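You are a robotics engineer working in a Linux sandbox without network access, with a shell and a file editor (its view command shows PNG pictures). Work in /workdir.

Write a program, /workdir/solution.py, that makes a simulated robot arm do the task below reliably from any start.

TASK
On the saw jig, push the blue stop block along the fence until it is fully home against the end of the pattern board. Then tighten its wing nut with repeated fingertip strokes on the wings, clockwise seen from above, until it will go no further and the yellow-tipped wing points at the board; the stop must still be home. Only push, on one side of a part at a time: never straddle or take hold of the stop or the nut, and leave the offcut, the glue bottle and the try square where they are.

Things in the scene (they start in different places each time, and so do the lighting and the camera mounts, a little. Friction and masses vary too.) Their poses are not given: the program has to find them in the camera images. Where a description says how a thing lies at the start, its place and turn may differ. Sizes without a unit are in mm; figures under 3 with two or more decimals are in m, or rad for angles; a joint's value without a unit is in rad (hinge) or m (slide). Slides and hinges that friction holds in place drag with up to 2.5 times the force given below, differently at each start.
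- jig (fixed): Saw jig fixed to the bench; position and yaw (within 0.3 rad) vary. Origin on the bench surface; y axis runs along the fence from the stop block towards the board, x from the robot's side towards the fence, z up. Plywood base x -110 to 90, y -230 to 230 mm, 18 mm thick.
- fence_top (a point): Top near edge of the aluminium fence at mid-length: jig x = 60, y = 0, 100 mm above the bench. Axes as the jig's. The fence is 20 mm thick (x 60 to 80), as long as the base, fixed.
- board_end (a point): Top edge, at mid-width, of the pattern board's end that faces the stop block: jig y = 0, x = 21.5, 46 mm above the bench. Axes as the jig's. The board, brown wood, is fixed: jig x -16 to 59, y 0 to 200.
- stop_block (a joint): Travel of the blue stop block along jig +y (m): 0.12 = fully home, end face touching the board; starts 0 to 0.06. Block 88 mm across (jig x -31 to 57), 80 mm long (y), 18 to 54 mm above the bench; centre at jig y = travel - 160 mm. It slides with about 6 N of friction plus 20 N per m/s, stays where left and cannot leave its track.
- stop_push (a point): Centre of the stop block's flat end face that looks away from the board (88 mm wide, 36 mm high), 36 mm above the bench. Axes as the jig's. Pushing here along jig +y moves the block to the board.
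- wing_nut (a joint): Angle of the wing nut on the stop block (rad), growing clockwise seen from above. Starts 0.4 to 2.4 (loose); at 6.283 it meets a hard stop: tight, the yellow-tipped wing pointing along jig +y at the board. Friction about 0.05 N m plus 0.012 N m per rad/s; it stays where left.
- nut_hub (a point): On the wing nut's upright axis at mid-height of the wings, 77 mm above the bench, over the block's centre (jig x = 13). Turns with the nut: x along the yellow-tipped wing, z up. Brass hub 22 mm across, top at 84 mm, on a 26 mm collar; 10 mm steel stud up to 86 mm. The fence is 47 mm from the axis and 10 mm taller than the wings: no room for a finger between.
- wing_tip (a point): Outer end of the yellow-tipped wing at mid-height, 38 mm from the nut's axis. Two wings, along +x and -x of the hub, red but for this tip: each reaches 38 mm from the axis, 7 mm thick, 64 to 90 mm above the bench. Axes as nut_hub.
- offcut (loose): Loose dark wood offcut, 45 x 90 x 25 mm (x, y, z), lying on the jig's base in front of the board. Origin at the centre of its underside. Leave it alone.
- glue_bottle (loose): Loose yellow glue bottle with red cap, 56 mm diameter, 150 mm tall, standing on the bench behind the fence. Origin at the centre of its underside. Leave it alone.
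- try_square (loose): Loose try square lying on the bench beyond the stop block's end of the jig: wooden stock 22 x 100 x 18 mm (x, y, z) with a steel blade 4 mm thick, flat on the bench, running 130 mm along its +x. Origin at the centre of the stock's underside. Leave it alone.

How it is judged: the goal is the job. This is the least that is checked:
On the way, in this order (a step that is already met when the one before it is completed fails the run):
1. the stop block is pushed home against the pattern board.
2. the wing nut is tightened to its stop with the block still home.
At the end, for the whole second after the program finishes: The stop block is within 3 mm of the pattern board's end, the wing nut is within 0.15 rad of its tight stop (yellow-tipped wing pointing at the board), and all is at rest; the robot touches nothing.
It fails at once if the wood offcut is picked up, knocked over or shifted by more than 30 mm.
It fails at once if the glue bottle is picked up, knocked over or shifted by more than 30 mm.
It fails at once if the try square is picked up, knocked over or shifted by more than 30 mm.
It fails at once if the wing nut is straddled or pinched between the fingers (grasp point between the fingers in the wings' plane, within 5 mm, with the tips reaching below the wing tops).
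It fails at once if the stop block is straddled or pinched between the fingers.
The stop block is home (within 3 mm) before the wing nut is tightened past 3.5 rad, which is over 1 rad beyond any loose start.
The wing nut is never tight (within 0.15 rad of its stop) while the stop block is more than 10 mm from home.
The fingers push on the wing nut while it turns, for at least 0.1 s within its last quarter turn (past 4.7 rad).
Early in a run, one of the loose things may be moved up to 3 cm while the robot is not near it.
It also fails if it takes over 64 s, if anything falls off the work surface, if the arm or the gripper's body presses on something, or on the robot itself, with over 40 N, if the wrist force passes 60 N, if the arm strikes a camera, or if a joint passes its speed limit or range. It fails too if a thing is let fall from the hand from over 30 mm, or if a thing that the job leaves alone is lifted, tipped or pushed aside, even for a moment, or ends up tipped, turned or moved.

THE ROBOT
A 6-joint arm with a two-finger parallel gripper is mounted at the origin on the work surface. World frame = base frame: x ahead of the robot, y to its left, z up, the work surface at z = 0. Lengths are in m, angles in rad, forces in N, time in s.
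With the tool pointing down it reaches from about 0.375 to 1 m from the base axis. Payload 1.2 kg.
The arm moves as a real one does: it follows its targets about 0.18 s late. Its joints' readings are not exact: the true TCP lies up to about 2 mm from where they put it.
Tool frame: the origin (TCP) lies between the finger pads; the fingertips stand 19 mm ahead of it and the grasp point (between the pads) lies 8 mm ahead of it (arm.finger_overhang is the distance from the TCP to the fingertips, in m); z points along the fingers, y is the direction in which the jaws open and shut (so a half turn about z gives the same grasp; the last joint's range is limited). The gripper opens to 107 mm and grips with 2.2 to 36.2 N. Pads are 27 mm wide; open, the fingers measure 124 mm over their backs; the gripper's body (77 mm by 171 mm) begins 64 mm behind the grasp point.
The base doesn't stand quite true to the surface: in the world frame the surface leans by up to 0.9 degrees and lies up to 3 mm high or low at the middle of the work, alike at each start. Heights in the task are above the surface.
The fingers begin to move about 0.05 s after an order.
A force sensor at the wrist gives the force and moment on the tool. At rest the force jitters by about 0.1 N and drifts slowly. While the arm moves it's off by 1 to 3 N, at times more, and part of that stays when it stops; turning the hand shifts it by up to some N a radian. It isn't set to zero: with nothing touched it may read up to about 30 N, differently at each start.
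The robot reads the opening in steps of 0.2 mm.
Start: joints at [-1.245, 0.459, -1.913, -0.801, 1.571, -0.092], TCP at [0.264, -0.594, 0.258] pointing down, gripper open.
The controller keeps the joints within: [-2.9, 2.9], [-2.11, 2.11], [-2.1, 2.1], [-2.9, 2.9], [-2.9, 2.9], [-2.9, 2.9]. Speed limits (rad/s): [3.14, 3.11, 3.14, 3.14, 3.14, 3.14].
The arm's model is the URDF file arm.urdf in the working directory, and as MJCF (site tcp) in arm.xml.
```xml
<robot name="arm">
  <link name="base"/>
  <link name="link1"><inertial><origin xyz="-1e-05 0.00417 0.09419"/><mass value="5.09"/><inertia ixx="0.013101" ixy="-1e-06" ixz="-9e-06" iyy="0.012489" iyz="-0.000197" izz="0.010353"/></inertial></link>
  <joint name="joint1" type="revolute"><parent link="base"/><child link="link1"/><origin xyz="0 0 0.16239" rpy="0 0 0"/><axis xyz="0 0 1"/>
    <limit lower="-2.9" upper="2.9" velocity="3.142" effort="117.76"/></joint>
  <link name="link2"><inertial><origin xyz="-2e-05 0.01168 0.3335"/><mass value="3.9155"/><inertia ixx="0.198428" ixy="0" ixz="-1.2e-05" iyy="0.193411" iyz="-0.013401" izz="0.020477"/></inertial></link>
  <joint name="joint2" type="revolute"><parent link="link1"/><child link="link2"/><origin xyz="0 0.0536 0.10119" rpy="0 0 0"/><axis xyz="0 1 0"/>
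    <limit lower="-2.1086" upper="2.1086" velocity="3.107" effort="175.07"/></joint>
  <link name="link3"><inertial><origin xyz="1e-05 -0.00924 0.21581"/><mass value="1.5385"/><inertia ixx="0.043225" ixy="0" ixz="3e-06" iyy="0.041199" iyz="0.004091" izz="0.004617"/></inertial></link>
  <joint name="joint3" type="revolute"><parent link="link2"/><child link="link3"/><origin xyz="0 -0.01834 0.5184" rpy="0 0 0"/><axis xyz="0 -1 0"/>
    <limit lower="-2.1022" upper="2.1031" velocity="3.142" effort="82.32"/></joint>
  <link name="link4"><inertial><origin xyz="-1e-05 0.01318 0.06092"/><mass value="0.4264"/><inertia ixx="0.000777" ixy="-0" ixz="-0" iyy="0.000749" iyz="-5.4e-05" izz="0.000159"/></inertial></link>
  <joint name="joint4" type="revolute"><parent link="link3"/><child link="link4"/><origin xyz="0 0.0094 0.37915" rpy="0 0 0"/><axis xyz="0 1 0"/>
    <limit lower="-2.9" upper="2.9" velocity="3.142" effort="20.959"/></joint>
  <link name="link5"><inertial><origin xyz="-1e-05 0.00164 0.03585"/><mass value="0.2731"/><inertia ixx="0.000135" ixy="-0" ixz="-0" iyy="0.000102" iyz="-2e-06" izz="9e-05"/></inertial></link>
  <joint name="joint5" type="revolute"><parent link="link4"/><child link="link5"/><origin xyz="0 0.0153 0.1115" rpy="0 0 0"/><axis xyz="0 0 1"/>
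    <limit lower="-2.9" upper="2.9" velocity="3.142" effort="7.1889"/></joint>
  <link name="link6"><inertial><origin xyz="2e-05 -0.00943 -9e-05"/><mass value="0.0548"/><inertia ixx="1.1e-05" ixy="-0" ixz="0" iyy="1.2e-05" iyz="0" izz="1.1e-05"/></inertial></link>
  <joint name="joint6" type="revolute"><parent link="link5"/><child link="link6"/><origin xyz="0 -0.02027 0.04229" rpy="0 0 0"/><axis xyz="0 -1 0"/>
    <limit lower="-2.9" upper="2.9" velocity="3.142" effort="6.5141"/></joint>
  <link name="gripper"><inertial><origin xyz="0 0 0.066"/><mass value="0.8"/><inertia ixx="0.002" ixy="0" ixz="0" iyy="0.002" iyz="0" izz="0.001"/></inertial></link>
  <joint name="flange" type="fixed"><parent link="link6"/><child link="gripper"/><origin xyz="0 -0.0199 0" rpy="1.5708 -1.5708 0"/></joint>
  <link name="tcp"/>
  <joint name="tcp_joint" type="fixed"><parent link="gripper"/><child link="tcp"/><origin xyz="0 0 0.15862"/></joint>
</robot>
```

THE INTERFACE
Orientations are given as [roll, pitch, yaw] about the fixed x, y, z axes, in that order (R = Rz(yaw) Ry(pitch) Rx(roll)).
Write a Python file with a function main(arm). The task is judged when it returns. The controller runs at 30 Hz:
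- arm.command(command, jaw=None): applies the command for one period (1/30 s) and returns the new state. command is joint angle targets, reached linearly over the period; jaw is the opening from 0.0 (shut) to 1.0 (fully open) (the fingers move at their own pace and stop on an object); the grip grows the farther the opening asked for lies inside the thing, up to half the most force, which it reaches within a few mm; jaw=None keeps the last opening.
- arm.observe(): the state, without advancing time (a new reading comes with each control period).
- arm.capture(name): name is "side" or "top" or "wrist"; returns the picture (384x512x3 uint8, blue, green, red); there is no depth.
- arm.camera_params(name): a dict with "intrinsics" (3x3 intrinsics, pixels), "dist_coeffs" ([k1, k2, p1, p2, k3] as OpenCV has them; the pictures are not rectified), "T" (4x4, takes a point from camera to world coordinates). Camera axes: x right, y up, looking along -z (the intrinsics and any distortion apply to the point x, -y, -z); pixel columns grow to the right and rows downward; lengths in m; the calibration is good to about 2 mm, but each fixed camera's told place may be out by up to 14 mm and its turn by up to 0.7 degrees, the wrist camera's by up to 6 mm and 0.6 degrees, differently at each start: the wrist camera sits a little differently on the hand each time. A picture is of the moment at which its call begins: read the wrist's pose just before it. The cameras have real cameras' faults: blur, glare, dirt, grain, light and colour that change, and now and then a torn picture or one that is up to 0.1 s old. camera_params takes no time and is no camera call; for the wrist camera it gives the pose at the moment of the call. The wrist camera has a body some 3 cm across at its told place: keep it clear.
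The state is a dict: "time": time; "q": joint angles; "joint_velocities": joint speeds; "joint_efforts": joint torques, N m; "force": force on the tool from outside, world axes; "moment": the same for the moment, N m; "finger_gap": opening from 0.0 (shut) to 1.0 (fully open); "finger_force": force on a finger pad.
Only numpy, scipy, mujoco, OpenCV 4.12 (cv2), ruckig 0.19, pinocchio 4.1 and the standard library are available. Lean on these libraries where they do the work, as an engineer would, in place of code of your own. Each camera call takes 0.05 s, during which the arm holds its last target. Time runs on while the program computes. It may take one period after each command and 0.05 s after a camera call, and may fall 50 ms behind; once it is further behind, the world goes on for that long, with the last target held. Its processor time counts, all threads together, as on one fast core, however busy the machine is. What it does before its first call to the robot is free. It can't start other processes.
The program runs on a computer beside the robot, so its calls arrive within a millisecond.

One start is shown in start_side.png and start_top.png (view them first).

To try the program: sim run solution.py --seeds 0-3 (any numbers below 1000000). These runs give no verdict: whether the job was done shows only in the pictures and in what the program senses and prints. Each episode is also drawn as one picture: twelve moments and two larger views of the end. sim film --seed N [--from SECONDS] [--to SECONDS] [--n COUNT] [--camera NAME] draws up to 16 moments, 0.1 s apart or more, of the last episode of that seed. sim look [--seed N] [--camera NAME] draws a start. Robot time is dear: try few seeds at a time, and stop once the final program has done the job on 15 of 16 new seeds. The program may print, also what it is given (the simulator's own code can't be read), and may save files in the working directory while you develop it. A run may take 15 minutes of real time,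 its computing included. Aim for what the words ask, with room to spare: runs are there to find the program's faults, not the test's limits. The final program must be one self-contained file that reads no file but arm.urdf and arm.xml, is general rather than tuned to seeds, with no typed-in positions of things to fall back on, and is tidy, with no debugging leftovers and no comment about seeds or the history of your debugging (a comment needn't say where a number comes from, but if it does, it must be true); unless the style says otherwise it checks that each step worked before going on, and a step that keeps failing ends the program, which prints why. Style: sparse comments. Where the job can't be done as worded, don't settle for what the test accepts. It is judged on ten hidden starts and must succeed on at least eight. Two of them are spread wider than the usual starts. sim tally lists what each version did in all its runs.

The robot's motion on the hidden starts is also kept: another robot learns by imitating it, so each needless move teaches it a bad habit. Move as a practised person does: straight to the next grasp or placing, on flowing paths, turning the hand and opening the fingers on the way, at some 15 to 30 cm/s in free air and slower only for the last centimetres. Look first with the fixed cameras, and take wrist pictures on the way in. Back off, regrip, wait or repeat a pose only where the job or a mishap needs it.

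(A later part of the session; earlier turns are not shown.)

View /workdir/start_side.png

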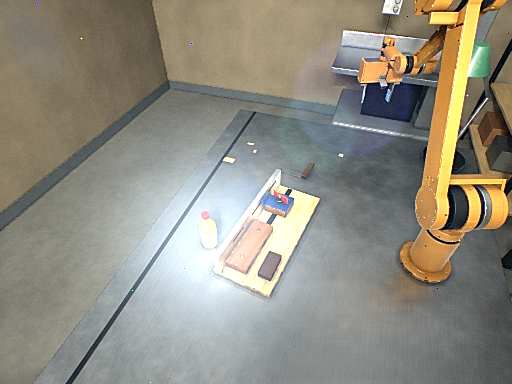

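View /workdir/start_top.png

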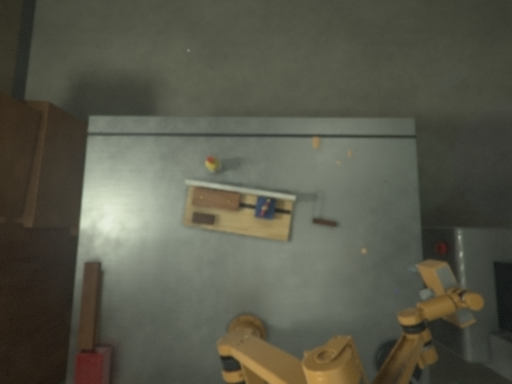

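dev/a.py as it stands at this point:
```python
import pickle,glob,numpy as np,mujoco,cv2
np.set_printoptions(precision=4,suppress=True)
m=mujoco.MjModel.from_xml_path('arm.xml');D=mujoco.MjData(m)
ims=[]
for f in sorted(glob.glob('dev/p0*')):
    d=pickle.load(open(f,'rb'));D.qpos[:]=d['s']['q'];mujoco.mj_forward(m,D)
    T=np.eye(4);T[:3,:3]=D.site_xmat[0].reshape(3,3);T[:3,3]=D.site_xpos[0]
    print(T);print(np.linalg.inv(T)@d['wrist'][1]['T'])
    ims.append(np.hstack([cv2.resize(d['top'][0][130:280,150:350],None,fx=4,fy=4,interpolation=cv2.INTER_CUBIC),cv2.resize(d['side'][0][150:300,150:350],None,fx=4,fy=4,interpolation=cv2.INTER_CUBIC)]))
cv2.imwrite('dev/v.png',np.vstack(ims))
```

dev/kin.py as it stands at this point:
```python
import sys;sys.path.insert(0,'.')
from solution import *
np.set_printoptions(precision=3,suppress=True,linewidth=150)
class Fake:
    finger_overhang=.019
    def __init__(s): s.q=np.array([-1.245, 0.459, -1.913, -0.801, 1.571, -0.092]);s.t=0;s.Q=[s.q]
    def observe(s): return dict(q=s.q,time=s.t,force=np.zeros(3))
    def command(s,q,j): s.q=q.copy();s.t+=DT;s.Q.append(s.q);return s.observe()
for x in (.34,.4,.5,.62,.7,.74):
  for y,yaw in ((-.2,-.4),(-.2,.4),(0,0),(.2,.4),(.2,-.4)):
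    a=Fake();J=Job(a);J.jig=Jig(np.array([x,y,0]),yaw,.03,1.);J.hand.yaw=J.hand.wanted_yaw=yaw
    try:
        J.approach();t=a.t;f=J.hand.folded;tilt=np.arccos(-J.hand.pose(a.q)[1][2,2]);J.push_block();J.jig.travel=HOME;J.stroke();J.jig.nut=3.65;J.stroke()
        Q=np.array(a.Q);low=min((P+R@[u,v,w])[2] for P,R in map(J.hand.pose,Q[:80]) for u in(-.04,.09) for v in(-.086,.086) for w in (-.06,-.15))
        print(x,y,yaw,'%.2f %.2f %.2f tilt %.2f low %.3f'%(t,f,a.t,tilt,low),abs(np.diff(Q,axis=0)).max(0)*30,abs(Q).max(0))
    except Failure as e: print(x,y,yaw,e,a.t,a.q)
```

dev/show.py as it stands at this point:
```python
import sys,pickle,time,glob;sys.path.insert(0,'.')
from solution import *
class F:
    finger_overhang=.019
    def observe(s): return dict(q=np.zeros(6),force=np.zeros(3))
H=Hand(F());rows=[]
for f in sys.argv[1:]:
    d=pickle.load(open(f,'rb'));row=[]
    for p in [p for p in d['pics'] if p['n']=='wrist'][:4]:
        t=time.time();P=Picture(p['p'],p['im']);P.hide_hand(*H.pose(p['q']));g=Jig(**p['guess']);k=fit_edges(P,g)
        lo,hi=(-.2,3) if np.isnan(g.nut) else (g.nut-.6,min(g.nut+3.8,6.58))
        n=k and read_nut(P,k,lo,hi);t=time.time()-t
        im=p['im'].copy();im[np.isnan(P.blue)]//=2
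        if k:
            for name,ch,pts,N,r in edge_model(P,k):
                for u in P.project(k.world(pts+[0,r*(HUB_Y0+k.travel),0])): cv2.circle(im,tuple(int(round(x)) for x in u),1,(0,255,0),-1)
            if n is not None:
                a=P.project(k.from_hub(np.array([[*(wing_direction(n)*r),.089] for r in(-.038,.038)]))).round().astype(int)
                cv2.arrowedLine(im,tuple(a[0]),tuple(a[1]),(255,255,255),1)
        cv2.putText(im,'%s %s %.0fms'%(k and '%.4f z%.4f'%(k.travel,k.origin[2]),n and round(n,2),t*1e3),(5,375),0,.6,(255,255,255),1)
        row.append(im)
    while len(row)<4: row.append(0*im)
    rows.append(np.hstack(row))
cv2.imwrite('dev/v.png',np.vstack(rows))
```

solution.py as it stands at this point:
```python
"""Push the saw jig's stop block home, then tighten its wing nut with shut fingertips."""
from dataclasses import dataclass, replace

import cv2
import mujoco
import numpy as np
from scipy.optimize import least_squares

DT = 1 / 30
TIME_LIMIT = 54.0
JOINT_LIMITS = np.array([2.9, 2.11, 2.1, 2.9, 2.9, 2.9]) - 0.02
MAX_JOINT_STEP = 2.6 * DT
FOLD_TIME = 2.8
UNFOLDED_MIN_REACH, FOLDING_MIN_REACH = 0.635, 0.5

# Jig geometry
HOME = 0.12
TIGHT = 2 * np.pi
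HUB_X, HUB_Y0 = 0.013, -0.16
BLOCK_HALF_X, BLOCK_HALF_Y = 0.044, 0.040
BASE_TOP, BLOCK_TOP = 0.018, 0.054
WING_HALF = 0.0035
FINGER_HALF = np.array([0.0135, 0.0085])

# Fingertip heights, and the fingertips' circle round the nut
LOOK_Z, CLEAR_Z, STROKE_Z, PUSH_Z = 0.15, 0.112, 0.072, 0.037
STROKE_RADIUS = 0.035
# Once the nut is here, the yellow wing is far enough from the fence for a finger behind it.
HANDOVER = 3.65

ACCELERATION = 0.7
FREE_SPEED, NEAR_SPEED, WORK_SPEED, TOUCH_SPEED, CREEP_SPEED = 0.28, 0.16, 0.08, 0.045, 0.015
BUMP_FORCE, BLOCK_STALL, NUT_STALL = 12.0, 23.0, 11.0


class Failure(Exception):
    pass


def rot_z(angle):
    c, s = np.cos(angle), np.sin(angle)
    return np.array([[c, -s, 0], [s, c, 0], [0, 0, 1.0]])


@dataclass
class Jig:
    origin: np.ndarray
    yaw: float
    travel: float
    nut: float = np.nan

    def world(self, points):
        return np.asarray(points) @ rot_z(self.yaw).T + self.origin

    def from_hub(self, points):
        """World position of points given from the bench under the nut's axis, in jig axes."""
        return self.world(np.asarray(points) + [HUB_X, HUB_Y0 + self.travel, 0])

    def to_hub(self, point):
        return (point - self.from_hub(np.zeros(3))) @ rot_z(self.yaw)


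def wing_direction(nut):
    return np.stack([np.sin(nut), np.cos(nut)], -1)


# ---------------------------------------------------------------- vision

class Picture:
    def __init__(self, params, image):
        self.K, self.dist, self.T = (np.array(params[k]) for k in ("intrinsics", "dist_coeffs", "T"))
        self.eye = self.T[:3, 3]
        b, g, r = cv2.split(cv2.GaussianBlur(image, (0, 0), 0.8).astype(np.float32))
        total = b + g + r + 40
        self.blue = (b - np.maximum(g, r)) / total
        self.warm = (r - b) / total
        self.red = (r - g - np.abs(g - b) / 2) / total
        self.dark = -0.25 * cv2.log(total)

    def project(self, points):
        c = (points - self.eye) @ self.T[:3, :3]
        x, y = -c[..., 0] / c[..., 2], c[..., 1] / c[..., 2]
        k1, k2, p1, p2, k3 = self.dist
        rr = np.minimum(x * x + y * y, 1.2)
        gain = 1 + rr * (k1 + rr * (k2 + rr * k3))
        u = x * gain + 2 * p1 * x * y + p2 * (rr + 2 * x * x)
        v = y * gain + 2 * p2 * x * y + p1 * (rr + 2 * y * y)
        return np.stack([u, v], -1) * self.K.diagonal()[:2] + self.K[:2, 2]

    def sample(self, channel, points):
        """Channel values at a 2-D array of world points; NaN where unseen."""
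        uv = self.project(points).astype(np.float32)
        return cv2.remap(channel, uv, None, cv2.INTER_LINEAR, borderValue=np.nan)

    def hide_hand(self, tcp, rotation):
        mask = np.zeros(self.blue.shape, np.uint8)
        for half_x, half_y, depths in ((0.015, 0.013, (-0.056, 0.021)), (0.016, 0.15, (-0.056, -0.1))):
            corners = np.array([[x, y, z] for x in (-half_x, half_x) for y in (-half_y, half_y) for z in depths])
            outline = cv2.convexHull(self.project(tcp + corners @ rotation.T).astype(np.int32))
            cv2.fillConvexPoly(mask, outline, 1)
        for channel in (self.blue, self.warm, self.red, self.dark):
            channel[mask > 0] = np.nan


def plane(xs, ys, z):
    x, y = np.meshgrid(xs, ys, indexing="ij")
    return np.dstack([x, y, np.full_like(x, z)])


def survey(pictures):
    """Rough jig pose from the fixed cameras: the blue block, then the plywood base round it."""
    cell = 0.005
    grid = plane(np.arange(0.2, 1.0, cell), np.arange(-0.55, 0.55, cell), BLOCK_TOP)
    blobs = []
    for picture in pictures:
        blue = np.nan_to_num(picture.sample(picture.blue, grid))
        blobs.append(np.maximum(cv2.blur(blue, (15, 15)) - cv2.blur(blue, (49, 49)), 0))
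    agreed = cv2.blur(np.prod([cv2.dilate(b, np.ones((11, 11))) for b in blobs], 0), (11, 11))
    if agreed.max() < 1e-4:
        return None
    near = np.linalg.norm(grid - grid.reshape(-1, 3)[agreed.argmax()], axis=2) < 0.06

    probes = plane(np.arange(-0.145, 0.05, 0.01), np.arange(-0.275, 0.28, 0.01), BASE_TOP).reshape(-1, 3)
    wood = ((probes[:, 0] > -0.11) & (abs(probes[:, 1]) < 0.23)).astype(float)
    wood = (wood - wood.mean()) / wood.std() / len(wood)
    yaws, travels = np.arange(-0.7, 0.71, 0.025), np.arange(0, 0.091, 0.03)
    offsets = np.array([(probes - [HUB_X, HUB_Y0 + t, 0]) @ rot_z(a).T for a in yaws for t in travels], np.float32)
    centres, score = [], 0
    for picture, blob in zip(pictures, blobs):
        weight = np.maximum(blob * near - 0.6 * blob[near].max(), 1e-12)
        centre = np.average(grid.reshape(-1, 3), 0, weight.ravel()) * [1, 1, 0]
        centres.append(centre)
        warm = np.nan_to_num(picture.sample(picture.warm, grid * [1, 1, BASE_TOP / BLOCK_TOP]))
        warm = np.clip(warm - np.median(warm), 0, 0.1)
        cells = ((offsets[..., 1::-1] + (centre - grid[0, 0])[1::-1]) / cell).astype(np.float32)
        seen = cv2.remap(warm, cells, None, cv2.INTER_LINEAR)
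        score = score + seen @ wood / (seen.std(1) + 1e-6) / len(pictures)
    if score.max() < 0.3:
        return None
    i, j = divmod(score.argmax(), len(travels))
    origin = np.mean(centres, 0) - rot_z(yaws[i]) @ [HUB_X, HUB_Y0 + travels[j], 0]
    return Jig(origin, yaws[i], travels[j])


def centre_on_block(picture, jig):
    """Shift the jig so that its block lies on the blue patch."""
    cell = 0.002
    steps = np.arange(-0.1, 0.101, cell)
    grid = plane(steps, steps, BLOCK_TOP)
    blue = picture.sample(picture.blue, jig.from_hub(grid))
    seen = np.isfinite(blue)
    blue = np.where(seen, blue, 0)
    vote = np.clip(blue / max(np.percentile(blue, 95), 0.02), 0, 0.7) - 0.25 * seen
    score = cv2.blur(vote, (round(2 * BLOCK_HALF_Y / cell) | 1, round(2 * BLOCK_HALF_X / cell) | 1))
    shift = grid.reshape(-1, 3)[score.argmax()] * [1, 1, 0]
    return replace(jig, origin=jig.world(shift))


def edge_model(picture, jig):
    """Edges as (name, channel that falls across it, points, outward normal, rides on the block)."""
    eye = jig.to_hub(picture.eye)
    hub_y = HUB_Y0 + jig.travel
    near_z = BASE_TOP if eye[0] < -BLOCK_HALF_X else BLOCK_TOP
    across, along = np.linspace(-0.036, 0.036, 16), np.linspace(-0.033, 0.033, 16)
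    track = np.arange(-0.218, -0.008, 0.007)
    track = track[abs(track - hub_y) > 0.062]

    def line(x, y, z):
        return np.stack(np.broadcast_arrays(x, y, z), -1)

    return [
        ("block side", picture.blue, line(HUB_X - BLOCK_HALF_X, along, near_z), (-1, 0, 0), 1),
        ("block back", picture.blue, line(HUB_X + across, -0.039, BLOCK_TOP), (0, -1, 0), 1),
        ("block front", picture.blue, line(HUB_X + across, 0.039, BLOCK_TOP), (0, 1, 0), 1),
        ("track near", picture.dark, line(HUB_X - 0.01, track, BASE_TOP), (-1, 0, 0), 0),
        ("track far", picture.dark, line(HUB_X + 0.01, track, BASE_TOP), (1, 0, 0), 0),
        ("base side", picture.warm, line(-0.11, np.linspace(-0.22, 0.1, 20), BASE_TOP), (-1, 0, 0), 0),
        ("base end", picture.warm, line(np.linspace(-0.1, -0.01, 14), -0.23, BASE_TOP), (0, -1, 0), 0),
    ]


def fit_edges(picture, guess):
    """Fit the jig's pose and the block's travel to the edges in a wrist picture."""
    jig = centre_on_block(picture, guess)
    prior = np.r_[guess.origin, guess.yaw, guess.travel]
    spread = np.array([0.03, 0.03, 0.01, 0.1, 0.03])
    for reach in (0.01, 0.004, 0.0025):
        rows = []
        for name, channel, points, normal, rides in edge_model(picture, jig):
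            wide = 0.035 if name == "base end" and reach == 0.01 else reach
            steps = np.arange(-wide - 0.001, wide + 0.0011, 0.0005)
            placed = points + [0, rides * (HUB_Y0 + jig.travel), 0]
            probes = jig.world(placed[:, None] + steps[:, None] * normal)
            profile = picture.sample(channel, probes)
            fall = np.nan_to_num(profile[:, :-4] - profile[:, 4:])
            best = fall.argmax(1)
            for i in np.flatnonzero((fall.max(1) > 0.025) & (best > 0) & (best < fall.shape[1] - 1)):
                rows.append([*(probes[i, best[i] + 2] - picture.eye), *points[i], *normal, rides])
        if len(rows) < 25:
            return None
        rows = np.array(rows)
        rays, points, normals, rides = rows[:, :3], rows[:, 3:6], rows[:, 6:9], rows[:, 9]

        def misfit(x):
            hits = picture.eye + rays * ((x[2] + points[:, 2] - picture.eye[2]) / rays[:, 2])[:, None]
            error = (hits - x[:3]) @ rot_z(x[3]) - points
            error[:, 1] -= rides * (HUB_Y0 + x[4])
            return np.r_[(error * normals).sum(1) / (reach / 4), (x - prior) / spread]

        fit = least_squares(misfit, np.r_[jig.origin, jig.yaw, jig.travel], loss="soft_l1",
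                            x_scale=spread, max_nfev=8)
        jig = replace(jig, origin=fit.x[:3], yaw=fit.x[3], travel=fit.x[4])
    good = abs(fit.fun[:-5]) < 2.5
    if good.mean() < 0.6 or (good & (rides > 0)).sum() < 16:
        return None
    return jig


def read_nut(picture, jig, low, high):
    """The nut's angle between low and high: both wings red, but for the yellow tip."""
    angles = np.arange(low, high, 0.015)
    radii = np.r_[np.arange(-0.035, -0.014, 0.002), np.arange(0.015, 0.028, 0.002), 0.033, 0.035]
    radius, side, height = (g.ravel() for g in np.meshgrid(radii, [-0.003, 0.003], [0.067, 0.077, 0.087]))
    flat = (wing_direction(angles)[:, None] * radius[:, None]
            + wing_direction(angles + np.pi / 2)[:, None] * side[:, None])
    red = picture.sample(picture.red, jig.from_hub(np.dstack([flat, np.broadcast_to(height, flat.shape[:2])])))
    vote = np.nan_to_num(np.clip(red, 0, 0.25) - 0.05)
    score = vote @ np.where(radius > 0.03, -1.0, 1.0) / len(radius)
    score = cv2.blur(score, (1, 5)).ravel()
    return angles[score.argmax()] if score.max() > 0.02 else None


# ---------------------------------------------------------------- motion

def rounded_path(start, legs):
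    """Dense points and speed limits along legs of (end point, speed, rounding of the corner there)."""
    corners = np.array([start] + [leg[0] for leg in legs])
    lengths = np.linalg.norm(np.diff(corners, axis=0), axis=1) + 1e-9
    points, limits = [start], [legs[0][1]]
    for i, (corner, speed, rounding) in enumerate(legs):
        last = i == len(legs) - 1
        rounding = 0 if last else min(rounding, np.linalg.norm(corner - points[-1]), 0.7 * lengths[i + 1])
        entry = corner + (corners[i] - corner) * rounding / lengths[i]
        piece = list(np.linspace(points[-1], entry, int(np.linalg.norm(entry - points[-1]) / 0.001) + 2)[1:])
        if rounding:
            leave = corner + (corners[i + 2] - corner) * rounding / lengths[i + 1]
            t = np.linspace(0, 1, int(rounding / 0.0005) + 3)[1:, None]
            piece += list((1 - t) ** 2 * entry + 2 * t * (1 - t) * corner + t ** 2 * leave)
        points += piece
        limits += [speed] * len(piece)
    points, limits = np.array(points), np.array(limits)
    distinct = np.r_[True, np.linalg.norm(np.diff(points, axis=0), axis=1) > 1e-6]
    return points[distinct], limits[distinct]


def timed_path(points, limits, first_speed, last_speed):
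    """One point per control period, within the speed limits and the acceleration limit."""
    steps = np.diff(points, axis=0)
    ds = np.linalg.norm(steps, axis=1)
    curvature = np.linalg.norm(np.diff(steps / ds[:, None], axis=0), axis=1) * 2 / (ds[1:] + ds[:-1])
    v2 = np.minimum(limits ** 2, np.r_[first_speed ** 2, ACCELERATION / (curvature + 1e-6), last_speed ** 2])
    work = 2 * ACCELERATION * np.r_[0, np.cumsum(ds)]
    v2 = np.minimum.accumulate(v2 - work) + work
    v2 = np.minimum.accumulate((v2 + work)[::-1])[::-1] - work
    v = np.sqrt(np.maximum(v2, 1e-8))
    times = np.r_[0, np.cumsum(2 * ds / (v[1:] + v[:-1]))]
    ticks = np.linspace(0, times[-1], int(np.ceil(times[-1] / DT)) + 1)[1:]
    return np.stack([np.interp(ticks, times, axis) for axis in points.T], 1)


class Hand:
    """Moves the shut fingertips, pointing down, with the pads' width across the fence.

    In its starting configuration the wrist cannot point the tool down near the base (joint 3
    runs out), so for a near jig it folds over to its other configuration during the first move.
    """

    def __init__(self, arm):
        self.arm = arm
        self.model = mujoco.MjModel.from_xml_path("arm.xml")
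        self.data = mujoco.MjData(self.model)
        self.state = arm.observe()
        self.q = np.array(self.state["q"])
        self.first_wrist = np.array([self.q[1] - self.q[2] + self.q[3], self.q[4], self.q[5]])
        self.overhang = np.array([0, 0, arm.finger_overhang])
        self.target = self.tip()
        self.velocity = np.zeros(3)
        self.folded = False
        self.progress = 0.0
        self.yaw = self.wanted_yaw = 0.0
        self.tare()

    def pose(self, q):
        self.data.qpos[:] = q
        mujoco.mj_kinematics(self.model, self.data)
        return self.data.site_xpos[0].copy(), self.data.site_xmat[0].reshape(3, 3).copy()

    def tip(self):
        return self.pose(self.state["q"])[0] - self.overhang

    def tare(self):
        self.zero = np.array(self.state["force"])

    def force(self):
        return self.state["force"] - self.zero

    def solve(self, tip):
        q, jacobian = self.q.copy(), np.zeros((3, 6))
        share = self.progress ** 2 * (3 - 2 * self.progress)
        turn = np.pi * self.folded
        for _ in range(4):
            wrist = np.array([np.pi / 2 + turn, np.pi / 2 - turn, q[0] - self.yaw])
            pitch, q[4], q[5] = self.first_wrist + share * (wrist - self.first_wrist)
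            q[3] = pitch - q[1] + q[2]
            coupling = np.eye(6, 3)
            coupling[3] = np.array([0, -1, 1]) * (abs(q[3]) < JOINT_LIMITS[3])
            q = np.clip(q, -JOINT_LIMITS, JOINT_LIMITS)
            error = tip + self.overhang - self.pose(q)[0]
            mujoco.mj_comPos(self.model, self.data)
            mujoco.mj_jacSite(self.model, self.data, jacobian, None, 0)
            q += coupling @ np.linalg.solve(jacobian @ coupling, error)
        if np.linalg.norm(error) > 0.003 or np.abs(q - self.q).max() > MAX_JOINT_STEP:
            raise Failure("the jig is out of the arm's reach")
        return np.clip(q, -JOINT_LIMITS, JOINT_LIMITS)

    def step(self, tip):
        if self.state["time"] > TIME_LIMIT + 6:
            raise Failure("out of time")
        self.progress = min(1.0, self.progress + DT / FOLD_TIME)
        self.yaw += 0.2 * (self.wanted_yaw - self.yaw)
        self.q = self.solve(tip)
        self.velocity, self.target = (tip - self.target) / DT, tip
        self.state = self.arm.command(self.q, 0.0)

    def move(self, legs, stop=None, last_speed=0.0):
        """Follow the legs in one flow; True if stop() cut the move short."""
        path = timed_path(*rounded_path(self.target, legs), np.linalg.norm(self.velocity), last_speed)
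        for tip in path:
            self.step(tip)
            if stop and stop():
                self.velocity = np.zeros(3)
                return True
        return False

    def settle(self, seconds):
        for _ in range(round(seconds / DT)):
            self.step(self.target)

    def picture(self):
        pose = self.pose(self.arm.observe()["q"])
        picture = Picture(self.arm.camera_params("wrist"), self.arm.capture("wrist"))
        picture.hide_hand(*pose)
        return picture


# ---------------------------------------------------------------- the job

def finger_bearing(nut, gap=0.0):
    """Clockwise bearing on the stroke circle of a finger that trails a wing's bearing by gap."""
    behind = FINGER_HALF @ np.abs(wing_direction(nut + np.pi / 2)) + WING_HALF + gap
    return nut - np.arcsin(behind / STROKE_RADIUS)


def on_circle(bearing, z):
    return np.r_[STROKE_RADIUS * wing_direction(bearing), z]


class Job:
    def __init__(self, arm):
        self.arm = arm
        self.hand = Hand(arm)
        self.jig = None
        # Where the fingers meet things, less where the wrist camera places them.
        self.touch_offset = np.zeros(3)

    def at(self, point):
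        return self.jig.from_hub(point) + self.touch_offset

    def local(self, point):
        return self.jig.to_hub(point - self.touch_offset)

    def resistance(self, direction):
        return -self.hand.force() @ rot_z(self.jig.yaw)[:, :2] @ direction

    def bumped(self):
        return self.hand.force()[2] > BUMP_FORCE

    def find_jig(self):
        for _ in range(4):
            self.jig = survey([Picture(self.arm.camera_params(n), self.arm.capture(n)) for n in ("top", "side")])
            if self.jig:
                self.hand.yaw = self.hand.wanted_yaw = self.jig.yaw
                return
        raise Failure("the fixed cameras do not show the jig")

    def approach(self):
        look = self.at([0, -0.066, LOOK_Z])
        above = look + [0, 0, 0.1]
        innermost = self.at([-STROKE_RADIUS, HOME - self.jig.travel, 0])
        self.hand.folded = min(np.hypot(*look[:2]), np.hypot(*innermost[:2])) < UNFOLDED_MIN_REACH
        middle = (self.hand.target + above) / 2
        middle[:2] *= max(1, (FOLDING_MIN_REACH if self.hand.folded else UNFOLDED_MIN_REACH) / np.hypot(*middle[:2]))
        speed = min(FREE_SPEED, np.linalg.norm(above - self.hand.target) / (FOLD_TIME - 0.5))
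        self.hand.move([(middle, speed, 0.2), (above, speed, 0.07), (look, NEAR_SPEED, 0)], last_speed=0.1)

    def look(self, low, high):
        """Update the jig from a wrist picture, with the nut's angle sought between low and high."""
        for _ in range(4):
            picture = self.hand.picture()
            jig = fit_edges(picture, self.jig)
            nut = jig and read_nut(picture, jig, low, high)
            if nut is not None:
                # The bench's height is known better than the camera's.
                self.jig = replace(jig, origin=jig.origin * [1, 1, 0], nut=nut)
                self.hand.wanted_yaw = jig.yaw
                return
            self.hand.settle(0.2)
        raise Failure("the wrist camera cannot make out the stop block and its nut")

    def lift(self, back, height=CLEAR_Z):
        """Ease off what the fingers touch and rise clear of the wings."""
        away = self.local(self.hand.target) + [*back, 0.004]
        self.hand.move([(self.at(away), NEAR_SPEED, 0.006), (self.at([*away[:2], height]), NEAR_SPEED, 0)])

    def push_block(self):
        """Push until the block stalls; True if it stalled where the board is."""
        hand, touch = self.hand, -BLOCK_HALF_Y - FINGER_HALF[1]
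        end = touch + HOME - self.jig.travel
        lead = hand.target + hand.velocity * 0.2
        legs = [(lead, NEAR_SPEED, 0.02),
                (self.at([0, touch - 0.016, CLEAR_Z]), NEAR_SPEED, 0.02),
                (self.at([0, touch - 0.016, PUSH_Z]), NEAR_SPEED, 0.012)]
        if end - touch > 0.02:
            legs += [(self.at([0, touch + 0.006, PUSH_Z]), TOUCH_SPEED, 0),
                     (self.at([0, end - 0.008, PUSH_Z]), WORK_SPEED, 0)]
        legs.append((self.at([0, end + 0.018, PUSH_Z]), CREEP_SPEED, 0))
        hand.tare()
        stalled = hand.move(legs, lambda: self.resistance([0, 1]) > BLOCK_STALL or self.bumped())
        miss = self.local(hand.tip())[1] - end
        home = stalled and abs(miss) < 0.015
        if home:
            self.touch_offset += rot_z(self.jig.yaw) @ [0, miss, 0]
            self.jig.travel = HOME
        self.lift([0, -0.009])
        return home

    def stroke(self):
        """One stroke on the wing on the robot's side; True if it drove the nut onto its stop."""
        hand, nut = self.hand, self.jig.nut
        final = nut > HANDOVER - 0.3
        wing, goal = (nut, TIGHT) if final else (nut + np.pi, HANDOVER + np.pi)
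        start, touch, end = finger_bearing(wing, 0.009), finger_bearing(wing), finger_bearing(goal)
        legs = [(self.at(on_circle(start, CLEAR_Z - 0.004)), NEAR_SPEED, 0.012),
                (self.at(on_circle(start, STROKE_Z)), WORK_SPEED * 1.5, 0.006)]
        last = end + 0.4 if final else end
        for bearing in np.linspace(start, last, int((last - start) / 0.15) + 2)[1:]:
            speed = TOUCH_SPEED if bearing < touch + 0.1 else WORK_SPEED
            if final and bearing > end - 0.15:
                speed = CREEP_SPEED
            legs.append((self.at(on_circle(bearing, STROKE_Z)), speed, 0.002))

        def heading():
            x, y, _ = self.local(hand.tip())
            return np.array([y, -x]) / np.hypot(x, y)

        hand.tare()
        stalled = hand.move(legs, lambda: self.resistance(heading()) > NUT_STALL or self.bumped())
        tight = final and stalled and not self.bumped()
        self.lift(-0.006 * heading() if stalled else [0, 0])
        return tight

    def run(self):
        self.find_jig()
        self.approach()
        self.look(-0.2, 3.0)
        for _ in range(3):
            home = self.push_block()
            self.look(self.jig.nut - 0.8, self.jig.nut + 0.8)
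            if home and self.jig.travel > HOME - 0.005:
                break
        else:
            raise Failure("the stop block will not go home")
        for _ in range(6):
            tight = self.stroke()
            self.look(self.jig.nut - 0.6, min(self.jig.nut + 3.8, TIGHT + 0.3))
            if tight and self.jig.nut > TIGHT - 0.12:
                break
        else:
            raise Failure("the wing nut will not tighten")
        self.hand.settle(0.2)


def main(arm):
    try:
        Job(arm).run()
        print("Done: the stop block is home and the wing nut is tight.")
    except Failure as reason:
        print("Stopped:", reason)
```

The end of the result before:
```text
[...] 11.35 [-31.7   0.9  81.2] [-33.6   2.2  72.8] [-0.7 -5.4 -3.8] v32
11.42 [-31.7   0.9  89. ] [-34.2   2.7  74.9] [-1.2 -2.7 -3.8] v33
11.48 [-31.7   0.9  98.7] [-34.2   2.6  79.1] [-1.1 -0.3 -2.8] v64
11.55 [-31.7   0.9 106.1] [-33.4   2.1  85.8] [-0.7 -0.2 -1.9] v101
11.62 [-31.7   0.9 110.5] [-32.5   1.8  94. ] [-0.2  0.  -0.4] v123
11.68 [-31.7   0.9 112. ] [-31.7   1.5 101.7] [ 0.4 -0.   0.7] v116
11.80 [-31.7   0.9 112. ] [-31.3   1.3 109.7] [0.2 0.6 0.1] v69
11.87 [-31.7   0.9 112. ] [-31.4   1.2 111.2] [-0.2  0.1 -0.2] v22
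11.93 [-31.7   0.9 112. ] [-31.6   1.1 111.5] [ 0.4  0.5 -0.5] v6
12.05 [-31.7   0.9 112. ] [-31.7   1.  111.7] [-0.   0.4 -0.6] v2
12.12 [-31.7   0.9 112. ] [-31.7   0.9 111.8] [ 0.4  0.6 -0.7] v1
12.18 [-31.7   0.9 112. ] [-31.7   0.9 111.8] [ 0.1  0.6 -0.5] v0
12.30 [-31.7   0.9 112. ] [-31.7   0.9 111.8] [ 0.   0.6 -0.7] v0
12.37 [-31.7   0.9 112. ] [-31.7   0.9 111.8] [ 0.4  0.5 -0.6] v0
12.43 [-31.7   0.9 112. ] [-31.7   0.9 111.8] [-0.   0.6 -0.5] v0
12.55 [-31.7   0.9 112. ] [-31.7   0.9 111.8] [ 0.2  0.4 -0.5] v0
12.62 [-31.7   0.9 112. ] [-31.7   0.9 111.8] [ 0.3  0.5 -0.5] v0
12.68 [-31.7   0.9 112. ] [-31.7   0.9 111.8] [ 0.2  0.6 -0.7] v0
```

```bash
cd /workdir; python3 - <<'E'
s=open('solution.py').read()
def rep(a,b):
    global s
    assert s.count(a)==1,a
    s=s.replace(a,b)
rep("TIME_LIMIT = 54.0","TIME_LIMIT = 60.0"); rep("TIME_LIMIT + 6","TIME_LIMIT")
rep("0.635, 0.5\n","0.635, 0.54\n")
rep('''# Fingertip heights, and the fingertips' circle round the nut
''','''# Fingertip heights, and the half axes of the fingertips' oval round the nut
''')
rep("STROKE_RADIUS = 0.035\n","OVAL = np.array([0.040, 0.033])\n")
rep("0.045, 0.015\n","0.05, 0.025\n")
rep("12.0, 23.0, 11.0","12.0, 23.0, 17.0")
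rep('''    eye = jig.to_hub(picture.eye)
''','')
rep('''    near_z = BASE_TOP if eye[0] < -BLOCK_HALF_X else BLOCK_TOP
''','')
rep("line(HUB_X - BLOCK_HALF_X, along, near_z)","line(HUB_X - 0.043, along, BLOCK_TOP)")
rep("[0.03, 0.03, 0.01, 0.1, 0.03]","[0.01, 0.01, 0.01, 0.1, 0.06]")
rep("wide = 0.035","wide = 0.04")
i=s.index("def finger_bearing"); j=s.index("class Job")
s=s[:i]+'''def on_oval(phase, z):
    return np.r_[OVAL * wing_direction(phase), z]


def phase_behind(wing, gap=0.0):
    """Where on the oval the fingers trail by gap a wing that points at the given nut angle."""
    ahead = wing_direction(wing + np.pi / 2)
    distance = FINGER_HALF @ np.abs(ahead) + WING_HALF + gap
    return brentq(lambda phase: on_oval(phase, 0)[:2] @ ahead + distance, wing - 1.4, wing)


'''+s[j:]
rep("import least_squares","import brentq, least_squares")
rep("[-STROKE_RADIUS, HOME","[-OVAL[0], HOME")
i=s.index("    def look("); j=s.index("def main")
s=s[:i]+'''    def look(self, low, high):
        """Update the jig from a wrist picture, with the nut's angle sought between low and high."""
        for attempt in range(4):
            picture = self.hand.picture()
            jig = fit_edges(picture, self.jig)
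            nut = jig and read_nut(picture, jig, low, high)
            if nut is not None:
                # The bench's height is known better than the camera's.
                self.jig = replace(jig, origin=jig.origin * [1, 1, 0], nut=nut)
                self.hand.wanted_yaw = jig.yaw
                return
            if attempt:
                viewpoint = self.at([0.01, -0.08 + 0.015 * attempt, LOOK_Z + 0.01 * attempt])
                self.hand.move([self.hand.run_out(), (viewpoint, NEAR_SPEED, 0)])
                self.hand.settle(0.3)
        raise Failure("the wrist camera cannot make out the stop block and its nut")

    def lift(self, pressed=None, finish=False):
        """Rise clear of the wings, first easing off a part that is pressed in the given direction."""
        away = self.local(self.hand.target) + [0, 0, 0.004]
        if pressed is not None:
            away[:2] = self.local(self.hand.tip())[:2] - 0.006 * np.asarray(pressed)
        top = [*away[:2], LOOK_Z if finish else CLEAR_Z]
        self.hand.move([(self.at(away), WORK_SPEED, 0.004), (self.at(top), NEAR_SPEED, 0)],
                       last_speed=0 if finish else 0.08)

    def push_block(self):
        """Push until the block stalls; True if it stalled where the board is."""
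        hand, touch = self.hand, -BLOCK_HALF_Y - FINGER_HALF[1]
        end = touch + HOME - self.jig.travel
        # A little to the side, away from the nearer wing.
        x = np.copysign(0.006, np.sin(2 * self.jig.nut))
        legs = [hand.run_out(),
                (self.at([x, touch - 0.016, CLEAR_Z]), NEAR_SPEED, 0.02),
                (self.at([x, touch - 0.016, PUSH_Z]), NEAR_SPEED, 0.012)]
        if end - touch > 0.02:
            legs += [(self.at([x, touch + 0.006, PUSH_Z]), TOUCH_SPEED, 0),
                     (self.at([x, end - 0.002, PUSH_Z]), PUSH_SPEED, 0)]
        legs.append((self.at([x, end + 0.03, PUSH_Z]), CREEP_SPEED, 0))
        hand.tare()
        stalled = hand.move(legs, lambda: self.resistance([0, 1]) > BLOCK_STALL or self.bumped())
        miss = self.local(hand.tip())[1] - end
        home = stalled and not self.bumped() and abs(miss) < 0.015
        if home:
            self.touch_offset += rot_z(self.jig.yaw) @ [0, miss, 0]
            self.jig.travel = HOME
        self.lift([0, 1])
        return home

    def stroke(self):
        """One stroke on the wing on the robot's side; True if it drove the nut onto its stop."""
        hand, nut = self.hand, self.jig.nut
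        final = nut > HANDOVER - 0.3
        wing, goal = (min(nut, TIGHT), TIGHT) if final else (nut + np.pi, HANDOVER + np.pi)
        start, touch, end = phase_behind(wing, 0.009), phase_behind(wing), phase_behind(goal)
        legs = [hand.run_out(),
                (self.at(on_oval(start, CLEAR_Z)), NEAR_SPEED, 0.014),
                (self.at(on_oval(start, STROKE_Z)), PUSH_SPEED, 0.006)]
        for phase in np.linspace(start, end, int((end - start) / 0.15) + 2)[1:]:
            legs.append((self.at(on_oval(phase, STROKE_Z)), TOUCH_SPEED if phase < touch else WORK_SPEED, 0.002))
        if final:
            legs.append((self.at(on_oval(end, STROKE_Z) + [0.022, 0.003, 0]), CREEP_SPEED, 0))

        def heading():
            x, y, _ = self.local(hand.tip())
            return np.array([y, -x]) / np.hypot(x, y)

        hand.tare()
        stalled = hand.move(legs, lambda: self.resistance(heading()) > NUT_STALL or self.bumped())
        miss = np.linalg.norm(self.local(hand.tip()) - on_oval(end, STROKE_Z))
        tight = final and stalled and not self.bumped() and miss < 0.014
        self.lift([1, 0] if tight else heading() if stalled else None, finish=tight)
        return tight

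    def run(self):
        self.find_jig()
        self.approach()
        self.look(-0.2, 3.0)
        home = tight = False
        pushes = strokes = 0
        # A step counts as done when it was both felt and seen to be.
        while not (home and tight):
            nut = self.jig.nut
            if not home:
                pushes += 1
                if pushes > 3:
                    raise Failure("the stop block will not go home")
                home = self.push_block()
                self.look(nut - 0.8, nut + 0.8)
            else:
                strokes += 1
                if strokes > 6:
                    raise Failure("the wing nut will not tighten")
                tight = self.stroke()
                self.look(nut - 0.6, min(nut + 3.8, TIGHT + 0.3))
            home = home and self.jig.travel > HOME - 0.003
            tight = tight and self.jig.nut > TIGHT - 0.12
        self.hand.move([self.hand.run_out()])
        self.hand.settle(0.2)


'''+s[j:]
rep('''FREE_SPEED, NEAR_SPEED, WORK_SPEED, TOUCH_SPEED, CREEP_SPEED = 0.28, 0.16, 0.08, 0.05, 0.025''',
'''FREE_SPEED, NEAR_SPEED = 0.28, 0.18
PUSH_SPEED, WORK_SPEED, TOUCH_SPEED, CREEP_SPEED = 0.11, 0.08, 0.05, 0.025''')
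rep('''    def settle(''','''    def run_out(self):
        """A first leg that carries on the present motion, so that the next path joins it smoothly."""
        return self.target + 0.13 * self.velocity, NEAR_SPEED, 0.02

    def settle(''')
rep("        self.hand.move([self.hand.run_out()])\n","")
open('solution.py','w').write(s)
E
python3 dev/kin.py | cut -c1-120; python3 dev/show.py dev/r_*
```

View /workdir/dev/v.png

```text
0.34 -0.2 -0.4 3.03 1.00 13.17 tilt 0.00 low 0.148 [0.466 0.382 0.557 2.023 1.683 0.449] [1.245 0.933 1.928 2.445 1.571 
0.34 -0.2 0.4 2.97 1.00 13.10 tilt 0.00 low 0.140 [0.549 0.46  0.776 2.065 1.683 0.589] [1.245 1.045 1.913 2.602 1.571 1
0.34 0 0 the jig is out of the arm's reach 7.999999999999981 [-0.354  0.732 -2.08   1.897 -1.571 -0.354]
0.34 0.2 0.4 3.03 1.00 13.17 tilt 0.00 low 0.143 [0.857 0.401 0.573 2.039 1.683 0.403] [1.245 0.89  2.052 2.389 1.571 0.
0.34 0.2 -0.4 the jig is out of the arm's reach 1.3000000000000007 [-0.452  0.455 -2.064  0.455  0.168 -0.074]
0.4 -0.2 -0.4 3.03 1.00 13.17 tilt 0.00 low 0.149 [0.497 0.396 0.631 2.035 1.683 0.361] [1.245 0.976 1.913 2.509 1.571 0
0.4 -0.2 0.4 2.97 1.00 13.10 tilt 0.00 low 0.141 [0.572 0.514 0.919 2.097 1.683 0.542] [1.245 1.119 1.913 2.706 1.571 1.
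0.4 0 0 2.90 1.00 13.03 tilt 0.00 low 0.146 [0.671 0.465 0.587 2.044 1.683 0.37 ] [1.245 0.917 1.98  2.372 1.571 0.575]
0.4 0.2 0.4 3.07 1.00 13.20 tilt 0.00 low 0.143 [0.863 0.417 0.673 2.066 1.683 0.373] [1.245 0.952 1.99  2.493 1.571 0.5
0.4 0.2 -0.4 the jig is out of the arm's reach 1.400000000000001 [-0.378  0.461 -2.066  0.614  0.    -0.035]
0.5 -0.2 -0.4 2.97 1.00 13.10 tilt 0.00 low 0.151 [0.546 0.469 0.805 2.071 1.683 0.288] [1.245 1.073 1.913 2.628 1.571 0
0.5 -0.2 0.4 2.90 1.00 13.03 tilt 0.01 low 0.141 [0.614 0.723 1.296 2.181 1.683 0.475] [1.245 1.298 1.913 2.88  1.571 1.
0.5 0 0 2.87 1.00 13.00 tilt 0.00 low 0.147 [0.716 0.522 0.827 2.094 1.683 0.305] [1.245 1.026 1.913 2.527 1.571 0.474]
0.5 0.2 0.4 3.17 1.00 13.30 tilt 0.00 low 0.142 [0.87  0.518 0.925 2.126 1.683 0.371] [1.245 1.083 1.917 2.702 1.571 0.5
0.5 0.2 -0.4 3.00 1.00 13.13 tilt 0.00 low 0.162 [0.856 0.421 0.569 2.043 1.683 0.361] [1.245 0.978 2.047 2.424 1.571 0.
0.62 -0.2 -0.4 2.93 1.00 13.07 tilt 0.00 low 0.152 [0.593 0.642 1.163 2.152 1.683 0.25 ] [1.245 1.254 1.913 2.869 1.571 
0.62 -0.2 0.4 2.90 0.00 13.03 tilt 0.00 low 0.274 [0.329 0.303 0.429 0.393 0.    0.536] [1.245 0.953 2.011 1.192 1.571 0
0.62 0 0 2.90 1.00 13.03 tilt 0.00 low 0.147 [0.756 0.681 1.226 2.174 1.683 0.251] [1.245 1.22  1.913 2.814 1.571 0.391]
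0.62 0.2 0.4 3.40 1.00 13.53 tilt 0.04 low 0.142 [0.857 0.667 1.218 2.18  1.683 0.37 ] [1.245 1.344 1.913 2.88  1.571 0.
0.62 0.2 -0.4 3.10 1.00 13.23 tilt 0.00 low 0.161 [0.866 0.48  0.847 2.108 1.683 0.348] [1.245 1.167 1.936 2.711 1.571 0
0.7 -0.2 -0.4 2.90 0.00 13.03 tilt 0.00 low 0.272 [0.284 0.315 0.239 0.381 0.    0.228] [1.245 0.901 1.919 1.1   1.571 0
0.7 -0.2 0.4 2.93 0.00 13.07 tilt 0.00 low 0.282 [0.377 0.302 0.536 0.379 0.    0.514] [1.245 1.044 1.913 1.042 1.571 0.
0.7 0 0 2.97 0.00 13.10 tilt 0.00 low 0.289 [0.415 0.348 0.336 0.47  0.    0.319] [1.245 0.895 1.979 1.146 1.571 0.451]
0.7 0.2 0.4 3.60 0.00 13.73 tilt 0.00 low 0.317 [0.458 0.326 0.455 0.431 0.    0.481] [1.245 0.944 2.02  1.081 1.571 0.7
0.7 0.2 -0.4 3.30 0.00 13.43 tilt 0.00 low 0.317 [0.458 0.413 0.234 0.583 0.    0.495] [1.245 0.865 2.038 1.276 1.571 0.
0.74 -0.2 -0.4 2.87 0.00 13.00 tilt 0.00 low 0.267 [0.309 0.303 0.294 0.385 0.    0.218] [1.245 0.936 1.914 1.025 1.571 
0.74 -0.2 0.4 2.97 0.00 13.10 tilt 0.00 low 0.289 [0.399 0.343 0.657 0.359 0.    0.505] [1.245 1.099 1.913 0.966 1.571 0
0.74 0 0 2.97 0.00 13.10 tilt 0.00 low 0.290 [0.436 0.333 0.433 0.44  0.    0.311] [1.245 0.934 1.97  1.067 1.571 0.434]
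0.74 0.2 0.4 3.67 0.00 13.80 tilt 0.00 low 0.317 [0.462 0.312 0.55  0.403 0.    0.479] [1.245 0.991 2.024 1.003 1.571 0.
0.74 0.2 -0.4 3.33 0.00 13.47 tilt 0.00 low 0.317 [0.458 0.388 0.244 0.539 0.    0.475] [1.245 0.901 2.01  1.191 1.571 0
```

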